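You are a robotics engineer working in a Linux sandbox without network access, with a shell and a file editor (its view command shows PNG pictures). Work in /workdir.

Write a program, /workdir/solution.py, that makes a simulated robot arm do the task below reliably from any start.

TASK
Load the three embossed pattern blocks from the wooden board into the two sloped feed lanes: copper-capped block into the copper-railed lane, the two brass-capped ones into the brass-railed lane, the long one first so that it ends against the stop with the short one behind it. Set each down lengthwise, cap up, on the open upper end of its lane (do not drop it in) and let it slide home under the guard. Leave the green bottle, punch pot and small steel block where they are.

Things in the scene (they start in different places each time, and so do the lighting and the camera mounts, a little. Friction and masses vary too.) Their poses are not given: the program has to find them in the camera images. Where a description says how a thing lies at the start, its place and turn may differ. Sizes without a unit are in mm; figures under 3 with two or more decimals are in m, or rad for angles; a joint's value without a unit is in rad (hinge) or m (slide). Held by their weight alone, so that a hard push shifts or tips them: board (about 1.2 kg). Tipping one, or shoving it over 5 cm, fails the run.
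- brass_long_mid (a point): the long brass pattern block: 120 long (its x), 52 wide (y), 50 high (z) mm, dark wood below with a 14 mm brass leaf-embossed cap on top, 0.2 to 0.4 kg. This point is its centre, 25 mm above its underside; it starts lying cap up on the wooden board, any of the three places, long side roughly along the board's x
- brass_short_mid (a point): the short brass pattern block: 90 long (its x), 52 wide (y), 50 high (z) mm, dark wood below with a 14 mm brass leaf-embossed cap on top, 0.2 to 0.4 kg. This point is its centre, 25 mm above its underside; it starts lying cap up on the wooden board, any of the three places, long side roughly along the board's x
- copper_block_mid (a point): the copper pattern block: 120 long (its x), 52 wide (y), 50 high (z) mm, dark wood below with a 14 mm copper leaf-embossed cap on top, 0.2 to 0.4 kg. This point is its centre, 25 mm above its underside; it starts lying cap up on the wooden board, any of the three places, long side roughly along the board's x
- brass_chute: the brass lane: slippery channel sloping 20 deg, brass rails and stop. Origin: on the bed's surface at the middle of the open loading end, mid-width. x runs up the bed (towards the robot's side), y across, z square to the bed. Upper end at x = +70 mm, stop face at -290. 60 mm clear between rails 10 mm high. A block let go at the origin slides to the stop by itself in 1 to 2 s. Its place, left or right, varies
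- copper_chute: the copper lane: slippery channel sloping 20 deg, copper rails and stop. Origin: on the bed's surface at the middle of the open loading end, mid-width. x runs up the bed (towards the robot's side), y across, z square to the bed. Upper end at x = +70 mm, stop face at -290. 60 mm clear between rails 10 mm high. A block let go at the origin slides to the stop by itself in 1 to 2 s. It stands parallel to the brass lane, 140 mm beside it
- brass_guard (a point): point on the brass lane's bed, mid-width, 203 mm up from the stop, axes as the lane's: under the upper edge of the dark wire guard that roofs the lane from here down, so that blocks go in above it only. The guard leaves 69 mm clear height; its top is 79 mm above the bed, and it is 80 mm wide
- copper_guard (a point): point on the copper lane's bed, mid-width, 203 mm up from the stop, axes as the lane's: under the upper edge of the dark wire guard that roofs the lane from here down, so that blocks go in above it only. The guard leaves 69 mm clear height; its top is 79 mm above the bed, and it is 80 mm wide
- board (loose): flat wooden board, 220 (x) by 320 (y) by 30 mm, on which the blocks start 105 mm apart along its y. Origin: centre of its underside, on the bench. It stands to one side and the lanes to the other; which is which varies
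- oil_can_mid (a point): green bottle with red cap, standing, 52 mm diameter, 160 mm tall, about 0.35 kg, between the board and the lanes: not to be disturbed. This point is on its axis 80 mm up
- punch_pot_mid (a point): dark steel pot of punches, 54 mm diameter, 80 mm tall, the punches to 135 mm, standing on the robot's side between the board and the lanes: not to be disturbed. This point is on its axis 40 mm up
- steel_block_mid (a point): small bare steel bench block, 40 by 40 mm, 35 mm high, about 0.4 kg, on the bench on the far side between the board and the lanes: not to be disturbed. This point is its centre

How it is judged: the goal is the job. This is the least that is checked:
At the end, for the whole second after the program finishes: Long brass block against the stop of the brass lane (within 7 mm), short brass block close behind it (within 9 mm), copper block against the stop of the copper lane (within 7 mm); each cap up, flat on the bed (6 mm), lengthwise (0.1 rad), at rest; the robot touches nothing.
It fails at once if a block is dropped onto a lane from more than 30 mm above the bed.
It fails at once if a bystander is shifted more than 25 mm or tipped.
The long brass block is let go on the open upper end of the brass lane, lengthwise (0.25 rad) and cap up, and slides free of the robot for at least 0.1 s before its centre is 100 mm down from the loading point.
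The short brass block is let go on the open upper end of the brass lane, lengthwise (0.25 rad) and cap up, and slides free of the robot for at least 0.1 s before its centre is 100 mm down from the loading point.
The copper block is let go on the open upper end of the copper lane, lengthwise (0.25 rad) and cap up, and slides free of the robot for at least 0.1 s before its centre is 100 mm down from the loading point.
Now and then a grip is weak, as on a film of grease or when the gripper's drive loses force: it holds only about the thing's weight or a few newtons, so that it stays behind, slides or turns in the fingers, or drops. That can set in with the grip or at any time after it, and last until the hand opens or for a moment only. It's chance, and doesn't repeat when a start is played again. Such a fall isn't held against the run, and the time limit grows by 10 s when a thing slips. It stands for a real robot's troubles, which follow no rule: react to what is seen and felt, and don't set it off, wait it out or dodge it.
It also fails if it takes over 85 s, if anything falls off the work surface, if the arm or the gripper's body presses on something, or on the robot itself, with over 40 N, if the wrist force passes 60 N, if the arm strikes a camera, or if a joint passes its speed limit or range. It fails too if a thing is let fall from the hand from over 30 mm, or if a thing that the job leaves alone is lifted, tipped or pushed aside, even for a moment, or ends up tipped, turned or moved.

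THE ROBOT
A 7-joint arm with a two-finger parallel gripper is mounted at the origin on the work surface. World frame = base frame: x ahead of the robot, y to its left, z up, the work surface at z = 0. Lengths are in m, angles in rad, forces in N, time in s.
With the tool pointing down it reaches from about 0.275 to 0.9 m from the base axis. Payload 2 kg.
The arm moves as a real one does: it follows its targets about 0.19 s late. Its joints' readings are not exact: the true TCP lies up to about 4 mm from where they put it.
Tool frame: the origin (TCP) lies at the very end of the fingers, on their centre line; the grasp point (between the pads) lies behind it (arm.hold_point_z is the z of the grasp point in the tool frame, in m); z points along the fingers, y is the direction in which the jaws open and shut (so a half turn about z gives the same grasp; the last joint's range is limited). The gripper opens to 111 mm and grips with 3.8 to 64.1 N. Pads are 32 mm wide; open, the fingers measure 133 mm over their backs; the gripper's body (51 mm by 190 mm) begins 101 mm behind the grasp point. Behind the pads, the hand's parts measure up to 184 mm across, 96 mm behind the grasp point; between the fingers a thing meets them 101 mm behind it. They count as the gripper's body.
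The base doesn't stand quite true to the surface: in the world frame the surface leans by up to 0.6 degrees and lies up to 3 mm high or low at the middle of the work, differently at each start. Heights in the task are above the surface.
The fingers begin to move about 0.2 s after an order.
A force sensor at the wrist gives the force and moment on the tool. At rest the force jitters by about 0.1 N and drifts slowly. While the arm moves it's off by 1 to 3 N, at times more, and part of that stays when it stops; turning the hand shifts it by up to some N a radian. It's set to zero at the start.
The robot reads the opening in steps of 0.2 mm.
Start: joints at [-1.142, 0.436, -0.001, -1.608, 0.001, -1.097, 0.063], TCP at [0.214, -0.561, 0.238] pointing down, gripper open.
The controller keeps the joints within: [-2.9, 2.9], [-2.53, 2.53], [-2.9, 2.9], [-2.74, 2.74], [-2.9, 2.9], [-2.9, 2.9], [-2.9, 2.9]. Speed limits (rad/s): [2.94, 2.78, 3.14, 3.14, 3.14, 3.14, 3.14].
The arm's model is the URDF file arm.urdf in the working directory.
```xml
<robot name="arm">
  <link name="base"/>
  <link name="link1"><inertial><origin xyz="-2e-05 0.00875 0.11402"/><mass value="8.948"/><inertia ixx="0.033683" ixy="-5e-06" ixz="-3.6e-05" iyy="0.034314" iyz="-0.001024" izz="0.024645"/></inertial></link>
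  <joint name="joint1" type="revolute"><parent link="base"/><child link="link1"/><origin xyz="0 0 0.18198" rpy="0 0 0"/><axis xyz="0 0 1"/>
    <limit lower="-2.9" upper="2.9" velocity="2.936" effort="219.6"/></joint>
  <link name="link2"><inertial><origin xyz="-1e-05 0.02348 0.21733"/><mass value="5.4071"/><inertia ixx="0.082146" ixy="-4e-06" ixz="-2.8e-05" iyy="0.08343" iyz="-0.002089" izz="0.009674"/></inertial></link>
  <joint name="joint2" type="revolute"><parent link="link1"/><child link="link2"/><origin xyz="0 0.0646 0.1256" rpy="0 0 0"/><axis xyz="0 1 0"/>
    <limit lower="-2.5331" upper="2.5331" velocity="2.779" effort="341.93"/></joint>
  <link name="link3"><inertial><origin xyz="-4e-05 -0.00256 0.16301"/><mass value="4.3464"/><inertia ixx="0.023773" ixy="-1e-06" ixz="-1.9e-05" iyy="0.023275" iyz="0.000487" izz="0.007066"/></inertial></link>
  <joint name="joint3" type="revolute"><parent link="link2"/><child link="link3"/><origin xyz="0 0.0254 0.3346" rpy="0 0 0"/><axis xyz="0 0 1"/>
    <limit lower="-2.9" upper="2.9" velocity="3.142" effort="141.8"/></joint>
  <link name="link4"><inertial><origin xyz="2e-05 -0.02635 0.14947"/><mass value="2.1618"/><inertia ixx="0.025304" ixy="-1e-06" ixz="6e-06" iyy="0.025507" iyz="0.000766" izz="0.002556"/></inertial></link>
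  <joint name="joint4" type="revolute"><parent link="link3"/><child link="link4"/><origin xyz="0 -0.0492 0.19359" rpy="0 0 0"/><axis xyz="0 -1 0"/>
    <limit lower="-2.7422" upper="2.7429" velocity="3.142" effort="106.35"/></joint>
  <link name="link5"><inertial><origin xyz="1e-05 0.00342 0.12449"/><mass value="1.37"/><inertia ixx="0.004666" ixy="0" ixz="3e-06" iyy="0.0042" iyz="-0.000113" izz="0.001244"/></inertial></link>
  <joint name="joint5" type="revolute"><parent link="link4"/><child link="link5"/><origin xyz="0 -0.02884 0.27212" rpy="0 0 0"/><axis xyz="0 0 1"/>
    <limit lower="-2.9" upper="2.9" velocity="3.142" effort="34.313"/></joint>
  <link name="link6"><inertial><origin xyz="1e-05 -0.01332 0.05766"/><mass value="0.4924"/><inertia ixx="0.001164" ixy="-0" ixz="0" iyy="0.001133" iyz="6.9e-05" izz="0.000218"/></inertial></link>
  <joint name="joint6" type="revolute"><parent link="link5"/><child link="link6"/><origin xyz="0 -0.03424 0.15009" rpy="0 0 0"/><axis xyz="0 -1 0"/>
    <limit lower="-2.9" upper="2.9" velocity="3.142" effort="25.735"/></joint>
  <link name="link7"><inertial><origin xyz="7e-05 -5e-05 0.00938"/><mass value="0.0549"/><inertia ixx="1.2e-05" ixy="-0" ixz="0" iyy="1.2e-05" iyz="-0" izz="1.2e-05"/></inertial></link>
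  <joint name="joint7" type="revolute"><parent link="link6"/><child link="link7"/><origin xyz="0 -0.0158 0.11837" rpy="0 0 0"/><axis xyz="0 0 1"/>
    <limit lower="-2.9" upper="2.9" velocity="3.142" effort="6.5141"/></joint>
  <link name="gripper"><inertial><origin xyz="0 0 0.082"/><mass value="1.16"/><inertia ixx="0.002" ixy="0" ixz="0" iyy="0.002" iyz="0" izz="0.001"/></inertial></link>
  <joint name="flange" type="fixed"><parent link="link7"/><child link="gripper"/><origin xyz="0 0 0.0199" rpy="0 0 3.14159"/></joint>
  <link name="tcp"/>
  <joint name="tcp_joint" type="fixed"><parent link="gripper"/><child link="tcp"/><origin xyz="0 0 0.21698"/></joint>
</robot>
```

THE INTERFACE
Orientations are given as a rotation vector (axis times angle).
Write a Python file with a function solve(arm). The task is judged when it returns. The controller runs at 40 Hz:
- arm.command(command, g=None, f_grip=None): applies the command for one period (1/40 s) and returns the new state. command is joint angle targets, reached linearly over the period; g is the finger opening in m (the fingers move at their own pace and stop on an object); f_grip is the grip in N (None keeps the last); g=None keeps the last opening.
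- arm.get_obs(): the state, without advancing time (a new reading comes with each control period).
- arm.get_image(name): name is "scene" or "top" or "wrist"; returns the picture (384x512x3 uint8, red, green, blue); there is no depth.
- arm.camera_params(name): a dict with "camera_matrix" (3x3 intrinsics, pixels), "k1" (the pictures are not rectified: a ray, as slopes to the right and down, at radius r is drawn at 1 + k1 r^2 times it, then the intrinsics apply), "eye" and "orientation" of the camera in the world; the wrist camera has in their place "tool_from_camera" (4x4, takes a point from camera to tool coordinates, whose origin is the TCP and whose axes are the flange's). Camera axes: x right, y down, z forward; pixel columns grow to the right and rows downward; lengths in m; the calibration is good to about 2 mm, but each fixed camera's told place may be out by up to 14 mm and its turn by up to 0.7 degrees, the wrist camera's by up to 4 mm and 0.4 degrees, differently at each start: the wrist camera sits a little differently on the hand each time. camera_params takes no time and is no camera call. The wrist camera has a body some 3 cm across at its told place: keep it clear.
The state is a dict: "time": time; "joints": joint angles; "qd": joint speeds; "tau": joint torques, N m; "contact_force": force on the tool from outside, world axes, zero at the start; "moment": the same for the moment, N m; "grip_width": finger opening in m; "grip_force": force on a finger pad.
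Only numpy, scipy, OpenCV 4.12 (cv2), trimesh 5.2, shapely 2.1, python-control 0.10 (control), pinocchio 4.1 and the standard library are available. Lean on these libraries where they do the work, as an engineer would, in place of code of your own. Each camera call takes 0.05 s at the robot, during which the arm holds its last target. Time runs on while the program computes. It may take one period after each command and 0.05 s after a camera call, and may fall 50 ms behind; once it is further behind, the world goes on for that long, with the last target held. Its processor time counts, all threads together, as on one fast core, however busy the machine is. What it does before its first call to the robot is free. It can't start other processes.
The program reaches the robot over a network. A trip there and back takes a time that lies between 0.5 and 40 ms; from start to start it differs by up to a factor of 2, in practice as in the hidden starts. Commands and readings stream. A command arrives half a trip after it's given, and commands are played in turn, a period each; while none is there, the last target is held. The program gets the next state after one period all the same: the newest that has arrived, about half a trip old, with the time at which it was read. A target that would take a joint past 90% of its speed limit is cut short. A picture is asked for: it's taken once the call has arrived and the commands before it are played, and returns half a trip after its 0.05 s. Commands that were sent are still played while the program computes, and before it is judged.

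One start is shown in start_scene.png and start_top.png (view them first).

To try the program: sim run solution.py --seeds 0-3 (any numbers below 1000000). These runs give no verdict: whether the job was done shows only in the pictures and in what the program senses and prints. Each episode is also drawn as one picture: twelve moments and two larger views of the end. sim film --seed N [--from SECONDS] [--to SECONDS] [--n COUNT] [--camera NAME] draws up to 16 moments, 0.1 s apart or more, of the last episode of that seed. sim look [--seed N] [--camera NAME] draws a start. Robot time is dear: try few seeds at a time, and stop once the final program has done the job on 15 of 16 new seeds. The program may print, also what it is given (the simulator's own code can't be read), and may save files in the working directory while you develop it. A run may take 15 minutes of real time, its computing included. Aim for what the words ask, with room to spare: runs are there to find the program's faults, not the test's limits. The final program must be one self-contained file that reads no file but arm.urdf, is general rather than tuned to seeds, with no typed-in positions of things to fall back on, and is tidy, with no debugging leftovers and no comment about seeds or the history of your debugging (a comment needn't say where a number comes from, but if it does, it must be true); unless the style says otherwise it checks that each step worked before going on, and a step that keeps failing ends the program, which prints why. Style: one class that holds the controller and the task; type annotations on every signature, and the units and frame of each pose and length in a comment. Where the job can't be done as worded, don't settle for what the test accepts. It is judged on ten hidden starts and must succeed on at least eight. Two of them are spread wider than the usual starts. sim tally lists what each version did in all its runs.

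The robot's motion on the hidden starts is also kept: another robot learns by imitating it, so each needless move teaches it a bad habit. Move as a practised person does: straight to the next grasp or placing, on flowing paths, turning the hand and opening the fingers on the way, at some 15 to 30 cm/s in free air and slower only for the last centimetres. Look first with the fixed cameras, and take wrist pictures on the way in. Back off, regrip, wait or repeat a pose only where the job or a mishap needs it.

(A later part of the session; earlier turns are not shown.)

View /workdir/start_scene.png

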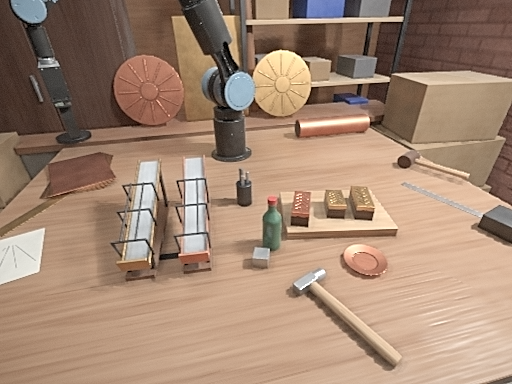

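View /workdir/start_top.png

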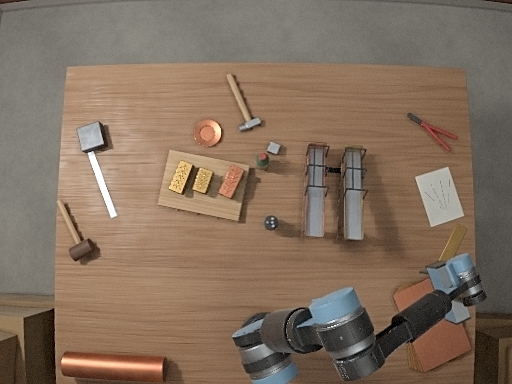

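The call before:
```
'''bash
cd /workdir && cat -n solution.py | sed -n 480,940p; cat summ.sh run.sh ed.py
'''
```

```text
   480	            speed = np.linalg.norm((self.target(self.clock + PERIOD) - self.target(self.clock))[:3]) / PERIOD
   481	            doubt = 35 * speed + (4.0 if height() > 0.015 else 0.0)  # N: the sensor is noisy at speed
   482	            return np.mean(pushes[-2:]) - np.mean(pushes[:10]) > 2.5 + doubt
   483	
   484	        self.move(np.r_[goal[:3] - OVERTRAVEL * normal, goal[3:]], speed=CREEP, ramp=0.2, start=start)
   485	        self.play_until(lambda: touching() or not self.moves, 6.0)
   486	        self.halt()
   487	        return height()
   488	
   489	    def open_hand(self) -> None:
   490	        """Let go, and wait until the fingers are off the block."""
   491	        self.held, self.opening, self.grip = None, OPENINGS[0], GRIP
   492	        if not self.play_until(lambda: self.state["grip_width"] > BLOCK_WIDTH + 0.004, 1.5):
   493	            raise RuntimeError("the fingers do not open")
   494	
   495	    # ------------------------------------------------------------ looking
   496	
   497	    def top_view(self) -> View:
   498	        """A picture from the top camera."""
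   499	        camera = self.cameras["top"]
   500	        mount = pin.SE3(pin.exp3(np.asarray(camera["orientation"])), np.asarray(camera["eye"]))
   501	        return make_view(self.arm.get_image("top"), camera, mount.homogeneous)
   502	
   503	    def wrist_view(self) -> View:
   504	        """A picture from the wrist camera. `hand` is the hand's frame (world) when it was taken, and
   505	        `past_body` is like `clear` without the fingers."""
   506	        image = self.arm.get_image("wrist")
   507	        self.state = self.arm.get_obs()
   508	        self.history.append(self.state)
   509	        times = [state["time"] for state in self.history]
   510	        joints = np.array([np.interp(self.state["time"] - PICTURE_AGE, times, track)
   511	                           for track in np.transpose([state["joints"] for state in self.history])])
   512	        hand = self.hand_at(joints)
   513	        view = make_view(image, self.cameras["wrist"], hand @ self.hand_from_camera)
   514	        body_row = pixels(view, apply(view.from_world @ hand, np.array([0.021, 0.0, FINGER[2]])))[1]
   515	        view.clear[int(body_row):] = 0
   516	        view.hand, view.past_body = hand, view.clear.copy()
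   517	        for centre, size in hand_boxes(self.state["grip_width"])[:2]:
   518	            hide(view, apply(hand, centre + corners(size + 0.003)))
   519	        return view
   520	
   521	    def glance(self, moment: float, take: Callable[[], View]) -> View:
   522	        """Take a picture at a clock time without breaking stride: the target stands still during the
   523	        call, so it runs ahead by half that time before it and catches up after it."""
   524	        self.play(moment - 2 * PERIOD)
   525	        self.tick(PERIOD + 0.03)
   526	        view = take()
   527	        self.tick(PERIOD + 0.03)
   528	        return view
   529	
   530	    def calibrate_wrist_camera(self) -> None:
   531	        """Find how the wrist camera sits on the hand from the fingers' outline."""
   532	        told = self.hand_from_camera
   533	        view = make_view(self.arm.get_image("wrist"), self.cameras["wrist"], told)
   534	        error, agreement = fit_edges(
   535	            view, hand_edges(self.state["grip_width"]), lambda pose: np.linalg.inv(told @ frame(pose)),
   536	            np.zeros(6), np.repeat([0.002, 0.004], 3), lambda slope: -slope[..., 0], (12, 5, 2))
   537	        if agreement > 0.6:
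   538	            self.hand_from_camera = told @ frame(error)
   539	
   540	    def survey(self) -> None:
   541	        """Find the lanes, the blocks and the tall bystanders with the top camera."""
   542	        view = self.top_view()
   543	        self.find_lanes(view)
   544	        self.find_blocks(view)
   545	        self.find_bystanders(view)
   546	
   547	    def find_lanes(self, view: View) -> None:
   548	        """Find the pair of grey beds, and tell the lanes apart by their rails and stops."""
   549	        middle, sides = (LANE_TOP + LANE_STOP) / 2, (-LANE_SPACING / 2, LANE_SPACING / 2)
   550	        pose, score = match_rectangles(
   551	            view, "grey", SEARCH_AREA, STAND_HEIGHT - middle * np.sin(SLOPE), 0.009,
   552	            ((LANE_STOP - LANE_TOP) * np.cos(SLOPE), LANE_WIDTH), np.radians(np.arange(-48, 49, 4)), sides)
   553	        pose = pose_of(frame(pose) @ shifted(pitch=SLOPE) @ shifted(x=-middle))
   554	        overhang = bed_border(view, pose, sides, LANE_TOP, 1.0)[0] - LANE_TOP
   555	        pose[:2] = apply(frame(pose), np.array([overhang, 0.0, 0.0]))[:2]
   556	        pose, agreement = fit_lanes(view, pose, np.array([0.01, 0.01, 1e-4, 0.06, 1e-4, 1e-4]),
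   557	                                    (LANE_STOP, LANE_STOP), (6, 4, 2))
   558	        if score < 0.3 or agreement < 0.3:
   559	            raise RuntimeError("the lanes were not found")
   560	        self.lanes, self.lanes_from_top = pose, pose.copy()
   561	        hues = []
   562	        for y in sides:
   563	            rails = lattice(np.linspace(LANE_TOP, LANE_STOP, 40), y + np.array([-0.032, 0.032]), [RAIL_HEIGHT])
   564	            stop = lattice(LANE_STOP + np.array([-0.004, 0.002]), y + np.linspace(-0.03, 0.03, 40), [0.02])
   565	            metal = np.stack([rails.reshape(-1, 3), stop.reshape(-1, 3)])
   566	            hues.append(tints(view, apply(frame(pose), metal))["hue"].mean())
   567	        self.lane_y = {"brass": sides[np.argmax(hues)], "copper": sides[np.argmin(hues)]}
   568	
   569	    def find_blocks(self, view: View) -> None:
   570	        """Find the two brass caps, tell the long one from the short one, and find the copper cap beside them."""
   571	        yaws, nudges = np.radians(np.arange(-90, 90, 12)), np.radians(np.arange(-9, 10, 3))
   572	        rest, spots = View(**{**vars(view), "clear": view.clear.copy()}), []
   573	        for _ in range(2):
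   574	            area = around(spots[0], 0.3) if spots else SEARCH_AREA
   575	            area = np.clip(area, np.repeat(SEARCH_AREA[::2], 2), np.repeat(SEARCH_AREA[1::2], 2))
   576	            spot, _ = match_rectangles(rest, "brass", area, BOARD_HEIGHT + BLOCK_HEIGHT, 0.007,
   577	                                       (0.105, BLOCK_WIDTH), yaws)
   578	            hide(rest, apply(frame(spot), corners((0.14, 0.07, 0.0))))
   579	            spots.append(spot - [0, 0, BLOCK_HEIGHT / 2, 0, 0, 0])
   580	        pairings = [{name: match_cap(view, name, spot, 0.02, spot[3] + nudges)
   581	                     for name, spot in zip(("long brass", "short brass"), order)} for order in (spots, spots[::-1])]
   582	        matches = max(pairings, key=lambda pairing: sum(score for _, score in pairing.values()))
   583	        spot, _ = match_cap(view, "copper", np.mean(spots, axis=0), 0.24, yaws)
   584	        matches["copper"] = match_cap(view, "copper", spot, 0.01, spot[3] + nudges)
   585	        for name, (pose, score) in matches.items():
   586	            if score < 0.25:
   587	                raise RuntimeError(f"the {name} block was not found")
   588	            self.blocks[name] = pose
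   589	
   590	    def find_bystanders(self, view: View) -> None:
   591	        """Find the bottle and the pot, between the board and the lanes, and outline them with points."""
   592	        middle = (self.lanes[1] + np.mean([pose[1] for pose in self.blocks.values()])) / 2
   593	        area = (*SEARCH_AREA[:2], middle - 0.25, middle + 0.25)
   594	        points = plan_points(area, BOTTLE_HEIGHT, 0.004)
   595	        tint = tints(view, points)
   596	        rating = cv2.blur(tint["red"], (5, 5)) * cv2.blur(tint["green"], (19, 19))
   597	        bottle = points[np.unravel_index(rating.argmax(), rating.shape)] * [1, 1, 0]
   598	
   599	        hide(view, apply(frame(self.lanes), lattice((LANE_TOP - 0.01, LANE_STOP), (-0.115, 0.115), (0.0, 0.05))))
   600	        robot_side = (area[0], self.lanes[0] + GUARD_START, *area[2:])
   601	        pot = match_rectangles(view, "dark steel", robot_side, POT_HEIGHT, 0.004, (0.05, 0.05), (0.0,))[0][:3]
   602	        pot[2] = 0.0
   603	
   604	        turn = np.linspace(0, 2 * np.pi, 16, endpoint=False)
   605	        circle = np.c_[np.cos(turn), np.sin(turn), np.zeros(len(turn))]
   606	        rings = [(bottle, 0.017, BOTTLE_HEIGHT), (bottle, 0.021, 0.130), (pot, 0.020, 0.135), (pot, 0.020, 0.105)]
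   607	        rings += [(bottle, 0.026, z) for z in (0.03, 0.07, 0.11)] + [(pot, 0.027, z) for z in (0.04, POT_HEIGHT)]
   608	        self.bystanders = np.vstack([axis + radius * circle + [0, 0, z] for axis, radius, z in rings])
   609	
   610	    def see_block(self, name: str, view: View) -> bool:
   611	        """Refine a lying block's pose in a wrist picture. Returns whether it was seen."""
   612	        known = frame(self.blocks[name])
   613	        view = rebased(view, known)
   614	        pose, _ = match_cap(view, name, np.zeros(6), 0.02 if self.registered else 0.042, np.radians([-10, -5, 0, 5, 10]))
   615	        height, tilt = (0.003, 0.02) if self.strayed(name) else (0.0005, 0.002)
   616	        pose, agreement = fit_cap(view, name, pose, (0.006, 0.006, height, 0.06, tilt, tilt), 0.7, (7, 4, 2))
   617	        pose = pose_of(known @ frame(pose))
   618	        if agreement < 0.5:
   619	            return False
   620	        # The top camera's error is much the same for everything nearby.
   621	        offset = np.r_[(pose - self.blocks[name])[:2], 0.0]
   622	        for other in self.blocks.values():
   623	            other[:3] += offset
   624	        self.bystanders += offset
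   625	        if not self.lanes_seen:
   626	            self.lanes[:3] += offset
   627	        self.registered = True
   628	        self.blocks[name] = pose
   629	        return True
   630	
   631	    def check_length(self, view: View) -> None:
   632	        """Swap the two brass blocks if a wrist picture from above shows the one taken for long to be short."""
   633	        names = ("long brass", "short brass")
   634	        plan = rebased(view, frame(self.blocks[names[0]]))
   635	        as_long, as_short = (match_cap(plan, name, np.zeros(6), 0.02, (0.0,))[1] for name in names)
   636	        if as_short > as_long + 0.08:
   637	            self.blocks.update(zip(names, [self.blocks[name] for name in names[::-1]]))
   638	            raise InterruptedError("it was mistaken for the short one")
   639	
   640	    def see_load(self, view: View) -> float:
   641	        """Check how the block sits in the hand, and mark it as being in the way.
   642	
   643	        Returns how far it has shifted, as a multiple of what the picture's own error can explain.
   644	        """
   645	        shift, pattern = 0.0, relief(view)
   646	        if pattern @ self.pattern < 0.45:
   647	            self.grip = HARD_GRIP
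   648	            close = rebased(view, view.hand)
   649	            close.clear = view.past_body
   650	            pose, agreement = fit_cap(close, self.held, self.in_hand, (0.01, 0.001, 0.01, 0.005, 0.2, 0.002), 0.1,
   651	                                      (16, 7, 3, 2))
   652	            if agreement < 0.4 or abs(pose[4]) > 0.45:
   653	                raise InterruptedError("it turned in the hand")
   654	            shift = (np.abs(pose - self.in_hand)[[0, 2, 4]] / (0.01, 0.008, 0.08)).max()
   655	            if shift > 1:
   656	                self.in_hand, self.pattern = pose * [1, 0, 1, 0, 1, 0], pattern
   657	        hide(view, apply(view.hand @ frame(self.in_hand), corners(block_size(self.held) + [0.012, 0.004, 0.004])))
   658	        return shift
   659	
   660	    def see_lanes(self, view: View) -> bool:
   661	        """Refine the lanes' pose in a wrist picture. Returns whether they were seen."""
   662	        free = [self.free[metal] for metal in sorted(self.lane_y, key=self.lane_y.get)]
   663	        doubt = (0.004, 0.003, 0.002, 0.01) if self.lanes_seen else (0.02, 0.02, 0.006, 0.03)
   664	        pose, agreement = fit_lanes(view, self.lanes, np.r_[doubt, 0.005, 0.005], free,
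   665	                                    (10, 3) if self.lanes_seen else (22, 8, 3))
   666	        if agreement < 0.35:
   667	            return False
   668	        self.lanes, self.lanes_seen = np.r_[pose[:4], SLOPE, 0.0], True
   669	        return True
   670	
   671	    def see_home(self, name: str, view: View, lanes: Array) -> bool:
   672	        """Whether a block has slid all the way down its lane, given the lanes' pose (world) for this camera."""
   673	        metal, length = BLOCKS[name]
   674	        home = self.free[metal] - length
   675	        rear, step = bed_border(view, lanes, [self.lane_y[metal]], home, -1.0)
   676	        top = lattice(home + np.linspace(0.005, 0.05, 12), self.lane_y[metal] + np.linspace(-0.02, 0.02, 11),
   677	                      [BLOCK_HEIGHT])[:, :, 0]
   678	        tint = tints(view, apply(frame(lanes), top))
   679	        cap = tint[metal + " hue"].sum() / max(tint["seen"].sum(), 1.0)
   680	        return abs(rear - home) < 0.014 and step > 0.3 and cap > 0.3
   681	
   682	    def see_lost_block(self, name: str, view: View, near: Array) -> bool:
   683	        """Search a wrist picture for a block that lies cap up around a point (m, world). Returns whether it does."""
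   684	        for other, pose in self.blocks.items():
   685	            if other != name:
   686	                hide(view, apply(frame(pose), corners(block_size(other))))
   687	        for metal, y in self.lane_y.items():
   688	            roofed = lattice((min(self.free[metal], GUARD_START), LANE_STOP), (y - 0.03, y + 0.03), (0.0, BLOCK_HEIGHT))
   689	            hide(view, apply(frame(self.lanes), roofed))
   690	
   691	        def fit_on(support: Array, height: float, tilt: float) -> tuple[Array, float]:
   692	            """The pose (world) and its rating, on a frame (world), with a doubt in height (m) and tilt (rad)."""
   693	            plan = rebased(view, support)
   694	            centre = np.r_[apply(np.linalg.inv(support), near)[:2], BLOCK_HEIGHT / 2]
   695	            pose, score = match_cap(plan, name, centre, 0.2, np.radians(np.arange(-90, 90, 8)))
   696	            pose, agreement = fit_cap(plan, name, pose, (0.01, 0.01, height, 0.1, tilt, tilt), 0.5, (8, 5, 3, 2))
   697	            return pose_of(support @ frame(pose)), agreement * (score > 0.37)
   698	
   699	        halfway = shifted(z=BOARD_HEIGHT / 2)
   700	        on_board = fit_on(halfway, 0.03, 0.003)[0][2] > (BOARD_HEIGHT + BLOCK_HEIGHT) / 2
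   701	        flat = fit_on(shifted(z=BOARD_HEIGHT * on_board), 0.001, 0.003)
   702	        on_lane = fit_on(frame(self.lanes) @ shifted(z=RAIL_HEIGHT / 2), 0.005, 0.1)
   703	        pose, rating = max(flat, on_lane, key=lambda fit: fit[1])
   704	        if rating < 0.65:
   705	            pose, rating = fit_on(halfway, 0.015, 0.25)  # it leans on something
< truncated lines 227-228 >
...ose
   708	        return rating >= 0.65
   709	
   710	    # ------------------------------------------------------------ planning
   711	
   712	    def strayed(self, name: str) -> bool:
   713	        """Whether a block lies anywhere but flat on the board."""
   714	        pose = self.blocks[name]
   715	        return abs(pose[2] - BOARD_HEIGHT - BLOCK_HEIGHT / 2) > 0.008 or np.abs(pose[4:]).max() > 0.05
   716	
   717	    def obstacles(self, name: str) -> Array:
   718	        """Points (m, world) on everything the hand must keep off while it takes a block."""
   719	        points = [self.bystanders]
   720	        points += [apply(frame(pose), cap_edges(other)[:, :3]) for other, pose in self.blocks.items()
   721	                   if other not in (name, self.sliding)]
   722	        for y in self.lane_y.values():
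   723	            sides = np.array([-0.5, 0.5])
   724	            rails = lattice(np.linspace(LANE_TOP, LANE_STOP, 25), y + sides * (LANE_WIDTH + 0.01), [RAIL_HEIGHT])
   725	            guard = lattice(np.linspace(GUARD_START, LANE_STOP, 15), y + sides * GUARD_WIDTH, [GUARD_HEIGHT])
   726	            points += [apply(frame(self.lanes), part.reshape(-1, 3)) for part in (rails, guard)]
   727	        return np.vstack(points)
   728	
   729	    def choose_grasp(self, name: str) -> tuple[Array, Array, float, float]:
   730	        """The best grasp across a block: the hand's pose (world), the block's pose in the hand, the
   731	        opening (m) and a cost. It is upright and central unless that comes too near to something."""
   732	        block = frame(self.blocks[name])
   733	        if np.cos(self.blocks[name][3] - self.lanes[3]) < -0.1:
   734	            block = block @ frame([0, 0, 0, np.pi, 0, 0])
   735	            self.blocks[name] = pose_of(block)
   736	        nearby = apply(np.linalg.inv(block), self.obstacles(name))
   737	        nearby = np.vstack([nearby[np.linalg.norm(nearby[:, :2], axis=1) < 0.17], np.ones(3)])
   738	        nearby[:, 1] = -np.abs(nearby[:, 1])  # the hand is symmetric, so one finger stands for both
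   739	        options = product((0.0, -0.17, 0.17, -0.35, 0.35), (0.0, -0.01, 0.01, -0.02, 0.02), (0.0, 0.008), OPENINGS)
   740	        best = (np.eye(4), 0.0, np.inf)
   741	        for pitch, x, lift, opening in options:
   742	            cost = 8 * abs(pitch) + 150 * (abs(x) + lift + OPENINGS[0] - opening)
   743	            if cost >= best[2]:
   744	                continue
   745	            height = TIP_HEIGHT + lift + FINGER[0] / 2 * np.sin(abs(pitch)) - BLOCK_HEIGHT / 2
   746	            grasp = shifted(x=x + self.arm.hold_point_z * np.sin(pitch), z=height, pitch=pitch)
   747	            wrist = apply(block @ grasp, np.array([0.0, 0.0, WRIST_HEIGHT]))
   748	            if pitch and not WRIST_RANGE[0] < np.hypot(*wrist[:2]) < WRIST_RANGE[1]:
   749	                continue
   750	            local = apply(np.linalg.inv(grasp), nearby)
   751	            finger, _, body = ((np.abs(local - centre) - size / 2).max(1).min() for centre, size in hand_boxes(opening))
   752	            cost += 1000 * (max(0.006 - finger, 0.0) + max(0.012 - body, 0.0))
   753	            if cost < best[2]:
   754	                best = (grasp, opening, cost)
   755	        return pose_of(block @ best[0]), pose_of(np.linalg.inv(best[0])), best[1], best[2]
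   756	
   757	    def next_block(self) -> str:
   758	        """Of the blocks whose turn it may be, the one that is easiest to take."""
   759	        waiting = [name for name in self.blocks if name != self.sliding]
   760	        ready = [name for name in waiting if name != "short brass" or "long brass" not in waiting]
   761	        return min(ready, key=lambda name: self.choose_grasp(name)[3]
   762	                   + 5 * np.linalg.norm(self.blocks[name][:2] - self.goal[:2]))
   763	
   764	    def above(self, block: Array, height: float) -> Array:
   765	        """The hand pose (world) that holds its block `height` m above a block frame (world)."""
   766	        return pose_of(block @ shifted(z=height) @ np.linalg.inv(frame(self.in_hand)))
   767	
   768	    def loading_point(self, name: str) -> Array:
   769	        """The frame (world) of a block set down on the upper end of its lane."""
   770	        return frame(self.lanes) @ shifted(y=self.lane_y[BLOCKS[name][0]], z=BLOCK_HEIGHT / 2)
   771	
   772	    # ------------------------------------------------------------ the job
   773	
   774	    def overhead(self, aim: Array) -> bool:
   775	        """Whether the hand can go straight down to a pose (world)."""
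   776	        return np.linalg.norm((aim - self.goal)[:2]) < 0.02 and np.abs(aim - self.goal)[3:].max() < 0.2
   777	
   778	    def hover(self, aim: Array) -> float:
   779	        """Add the moves that take the empty hand to above a pose (world). Returns when they begin to slow down."""
   780	        if self.goal[2] < TRAVEL_HEIGHT:
   781	            self.set_off = self.rise(TRAVEL_HEIGHT, 0.35)
   782	        return self.move(np.r_[aim[:2], max(TRAVEL_HEIGHT, aim[2] + 0.12), aim[3:]], start=self.set_off)
   783	
   784	    def pick(self, name: str) -> None:
   785	        """Travel to a block, looking on the way in, and close the hand on it."""
   786	        aim, in_hand, self.opening, cost = self.choose_grasp(name)
   787	        # Off the board, low things that were not surveyed may lie under the fingers.
   788	        strayed = self.strayed(name)
   789	        short = np.array([0, 0, 0.024 * strayed, 0, 0, 0])
   790	        if self.overhead(aim):
   791	            self.move(np.r_[aim[:2], self.goal[2], aim[3:]], ramp=0.25)
   792	            down = self.move(aim + short, speed=0.2)
   793	        else:
   794	            arrive = self.hover(aim)
   795	            down = self.move(aim + short, speed=0.2, start=arrive)
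   796	            seen = False
   797	            for moment in (arrive + 0.15, arrive + 0.6):
   798	                view = self.glance(moment, self.wrist_view)
   799	                if self.see_block(name, view) and not seen:
   800	                    _, in_hand, self.opening, cost = self.choose_grasp(name)
   801	                    seen = True
   802	                aim = pose_of(frame(self.blocks[name]) @ np.linalg.inv(frame(in_hand)))
   803	                self.move(aim + short, ramp=0.25)
   804	            if not seen:
   805	                raise InterruptedError("it is not where it was")
   806	            if name == "long brass":
   807	                self.check_length(view)
   808	        if self.sliding:
   809	            self.confirm_home(self.glance(down + 0.3, self.top_view), self.lanes_from_top)
   810	            if self.sliding:
   811	                self.current = self.sliding
   812	                raise InterruptedError("it was not seen to slide home")
   813	        if strayed:
   814	            self.feel_down(aim + [0, 0, OVERTRAVEL, 0, 0, 0], np.array([0.0, 0.0, 1.0]), down + 0.3)
   815	            self.move(self.goal + [0, 0, 0.002, 0, 0, 0], ramp=0.1)
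   816	        self.play()
   817	        self.play(self.clock + 2 * PERIOD)
   818	        self.opening = 0.0
   819	        self.play_until(lambda: not self.weak_grip(), 0.8)
   820	        if self.weak_grip() or not self.holding():
   821	            raise InterruptedError("the grasp failed")
   822	        self.held = name
   823	        self.in_hand = pose_of(np.linalg.inv(frame(self.goal)) @ frame(self.blocks[name])) * [1, 0, 1, 0, 1, 0]
   824	
   825	    def carry(self) -> float:
   826	        """Lift the held block and bring it down towards its lane, looking on the way in.
   827	
   828	        Returns the clock time from which the hand is to creep the rest of the way.
   829	        """
   830	        name = self.held
   831	        lifted = self.rise(CARRY_HEIGHT)
   832	        arrive = self.move(self.above(self.loading_point(name), 0.09), start=lifted)
   833	        low = self.move(self.above(self.loading_point(name), 0.018), speed=0.12, start=arrive)
   834	        strayed = self.strayed(name)
   835	        self.pattern = relief(self.glance(self.clock + 0.1, self.wrist_view)) * (not strayed)
   836	        if self.play_until(lambda: self.weak_grip(6), lifted - self.clock - 2 * PERIOD):
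   837	            raise InterruptedError("the grip is weak")
   838	        if self.see_load(self.glance(lifted, self.wrist_view)) > 1.7 and not strayed:
   839	            raise InterruptedError("it slid in the hand")
   840	        seen = False
   841	        for moment in (arrive + 0.05, arrive + 0.66):
   842	            view = self.glance(moment, self.wrist_view)
   843	            self.see_load(view)
   844	            seen |= self.see_lanes(view)
   845	            self.move(self.above(self.loading_point(name), 0.018), ramp=0.25)
   846	        if not seen:
   847	            raise InterruptedError("its lane was not seen")
   848	        return low + 0.28
   849	
   850	    def set_down(self, block: Array, start: float) -> float:
   851	        """Lower the held block onto a block frame (world) until it touches. Returns how far above it (m) that was."""
   852	        return self.feel_down(self.above(block, 0.0), block[:3, 2], start)
   853	
   854	    def load(self, start: float) -> None:
   855	        """Set the held block on the bed between the rails, creeping from a clock time, and let it go."""
   856	        name = self.held
   857	        for _ in range(3):
   858	            height = self.set_down(self.loading_point(name), start)
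   859	            if height < 0.007:
   860	                break
   861	            view = self.wrist_view()
   862	            self.see_load(view)
   863	            self.see_lanes(view)
   864	            miss = pose_of(np.linalg.inv(self.loading_point(name)) @ view.hand @ frame(self.in_hand))
   865	            if abs(miss[1]) + abs(miss[3]) * BLOCKS[name][1] / 2 < 0.003 and miss[2] < 0.014:
   866	                break
   867	            self.move(self.above(self.loading_point(name), 0.018), ramp=0.3)
   868	            self.play()
   869	        else:
   870	            raise InterruptedError("it does not go between the rails")
   871	        self.open_hand()
   872	        self.sliding, self.blocks[name] = name, pose_of(self.loading_point(name))
   873	        self.set_off = self.rise(TRAVEL_HEIGHT, 0.35)
   874	
   875	    def confirm_home(self, view: View, lanes: Array) -> None:
   876	        """Tick the sliding block off if a picture shows it home, given the lanes' pose (world) for this camera."""
   877	        if self.see_home(self.sliding, view, lanes):
   878	            metal, length = BLOCKS[self.sliding]
   879	            self.free[metal] -= length
   880	            del self.blocks[self.sliding]
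   881	            self.sliding = None
   882	
   883	    def watch_slide(self) -> None:
   884	        """Level the hand above the lane and watch the sliding block until it is home, for up to 1.5 s."""
   885	        spot = (self.loading_point(self.sliding) @ shifted(z=0.1))[:2, 3]
   886	        self.move(np.r_[spot, TRAVEL_HEIGHT + 0.03, self.lanes[3], 0.0, 0.0], ramp=0.35, start=self.set_off - 0.2)
   887	        self.play()
   888	        end = self.clock + 1.5
   889	        while self.sliding and self.clock < end:
   890	            self.play(self.clock + 0.25)
   891	            self.confirm_home(self.wrist_view(), self.lanes)
   892	
   893	    def put_back(self) -> None:
   894	        """Set the held block back where it was taken from, so that it can be taken afresh."""
   895	        spot = frame(self.blocks[self.held])
   896	        if np.linalg.norm((self.goal - self.above(spot, 0.0))[:2]) > 0.02:
   897	            lifted = self.rise(CARRY_HEIGHT + 0.04)
   898	            arrive = self.move(np.r_[self.above(spot, 0.0)[:2], self.goal[2], self.above(spot, 0.0)[3:]], start=lifted)
   899	            self.play(arrive + 0.2)
   900	        low = self.clock
   901	        if self.goal[2] > self.above(spot, 0.04)[2]:
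   902	            low = self.move(self.above(spot, 0.04), speed=0.2, ramp=0.35)
   903	        low = self.move(self.above(spot, 0.008), speed=0.04, ramp=0.2, start=low)
   904	        self.set_down(spot, low)
   905	
   906	    def recover(self, name: str) -> None:
   907	        """After a mishap: put down what is held, then find where the block has got to."""
   908	        self.brake()
   909	        if self.held and self.holding():
   910	            try:
   911	                self.put_back()
   912	            except InterruptedError:
   913	                self.brake()
   914	        here = self.hand()
   915	        near = here[:3] if self.held else self.blocks[name][:3]
   916	        over_lanes = abs(apply(np.linalg.inv(frame(self.lanes)), near)[1]) < LANE_SPACING
   917	        self.open_hand()
   918	        self.set_off = self.rise(TRAVEL_HEIGHT if over_lanes else min(here[2] + 0.1, CARRY_HEIGHT), 0.35)
   919	        if over_lanes:
   920	            self.sliding = name
   921	            self.watch_slide()
   922	            if not self.sliding:
   923	                return
   924	            self.sliding = None
   925	        self.search(name, near)
   926	
   927	    def search(self, name: str, near: Array) -> None:
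   928	        """Find a block around a point (m, world), and end above it: only from there does its height show."""
   929	        for look in range(3):
   930	            self.play()
   931	            self.play(self.clock + 0.15)
   932	            if self.see_lost_block(name, self.wrist_view(), near):
   933	                aim, near = self.choose_grasp(name)[0], self.blocks[name][:3]
   934	                if look == 2 or self.overhead(aim):
   935	                    return
   936	                self.hover(aim)
   937	            elif look == 0:
   938	                self.hover(np.r_[near[:2], TRAVEL_HEIGHT - 0.05, self.goal[3], 0.0, 0.0])
   939	            else:
   940	                break
grep -E "^seed.*ran|peaks|Mishap|Stopped|All three|touch|high|Error|Traceback|line " _out.txt | sed 's/peaks (.*limit)://' | awk '/^seed/{printf "\n%s",$0;next}{gsub(/^ +/,"");printf " | %s",$0}' | sed 's/[0-9.]* touch//g; s/of it while the program computed//'; echo
#!/bin/bash
# usage: run.sh prog a-b
cat $1 rec.txt > _dev.py
[ -n "$3" ] && echo "INJECT=$3" >> _dev.py
sim run _dev.py --seeds $2 > _out.txt 2>&1; cat _out.txt
python3 - <<'P'
import re,os
seed=None
for l in open("_out.txt"):
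    m=re.match(r"seed (\d+)",l)
    if m: seed=m.group(1)
    m=re.search(r"key ([0-9a-f]{8})",l)
    if m: os.replace(f"data/r_{m.group(1)}.pkl",f"data/run{seed}.pkl")
P
class Ed:
    def __init__(s): s.s=open("/workdir/solution.py").read()
    def r(s,a,b):
        assert s.s.count(a)==1,(s.s.count(a),a); s.s=s.s.replace(a,b)
    def cut(s,a,b,new):
        i=s.s.index(a); j=s.s.index(b,i); s.s=s.s[:i]+new+s.s[j:]
    def w(s): open("/workdir/solution.py","w").write(s.s)
```

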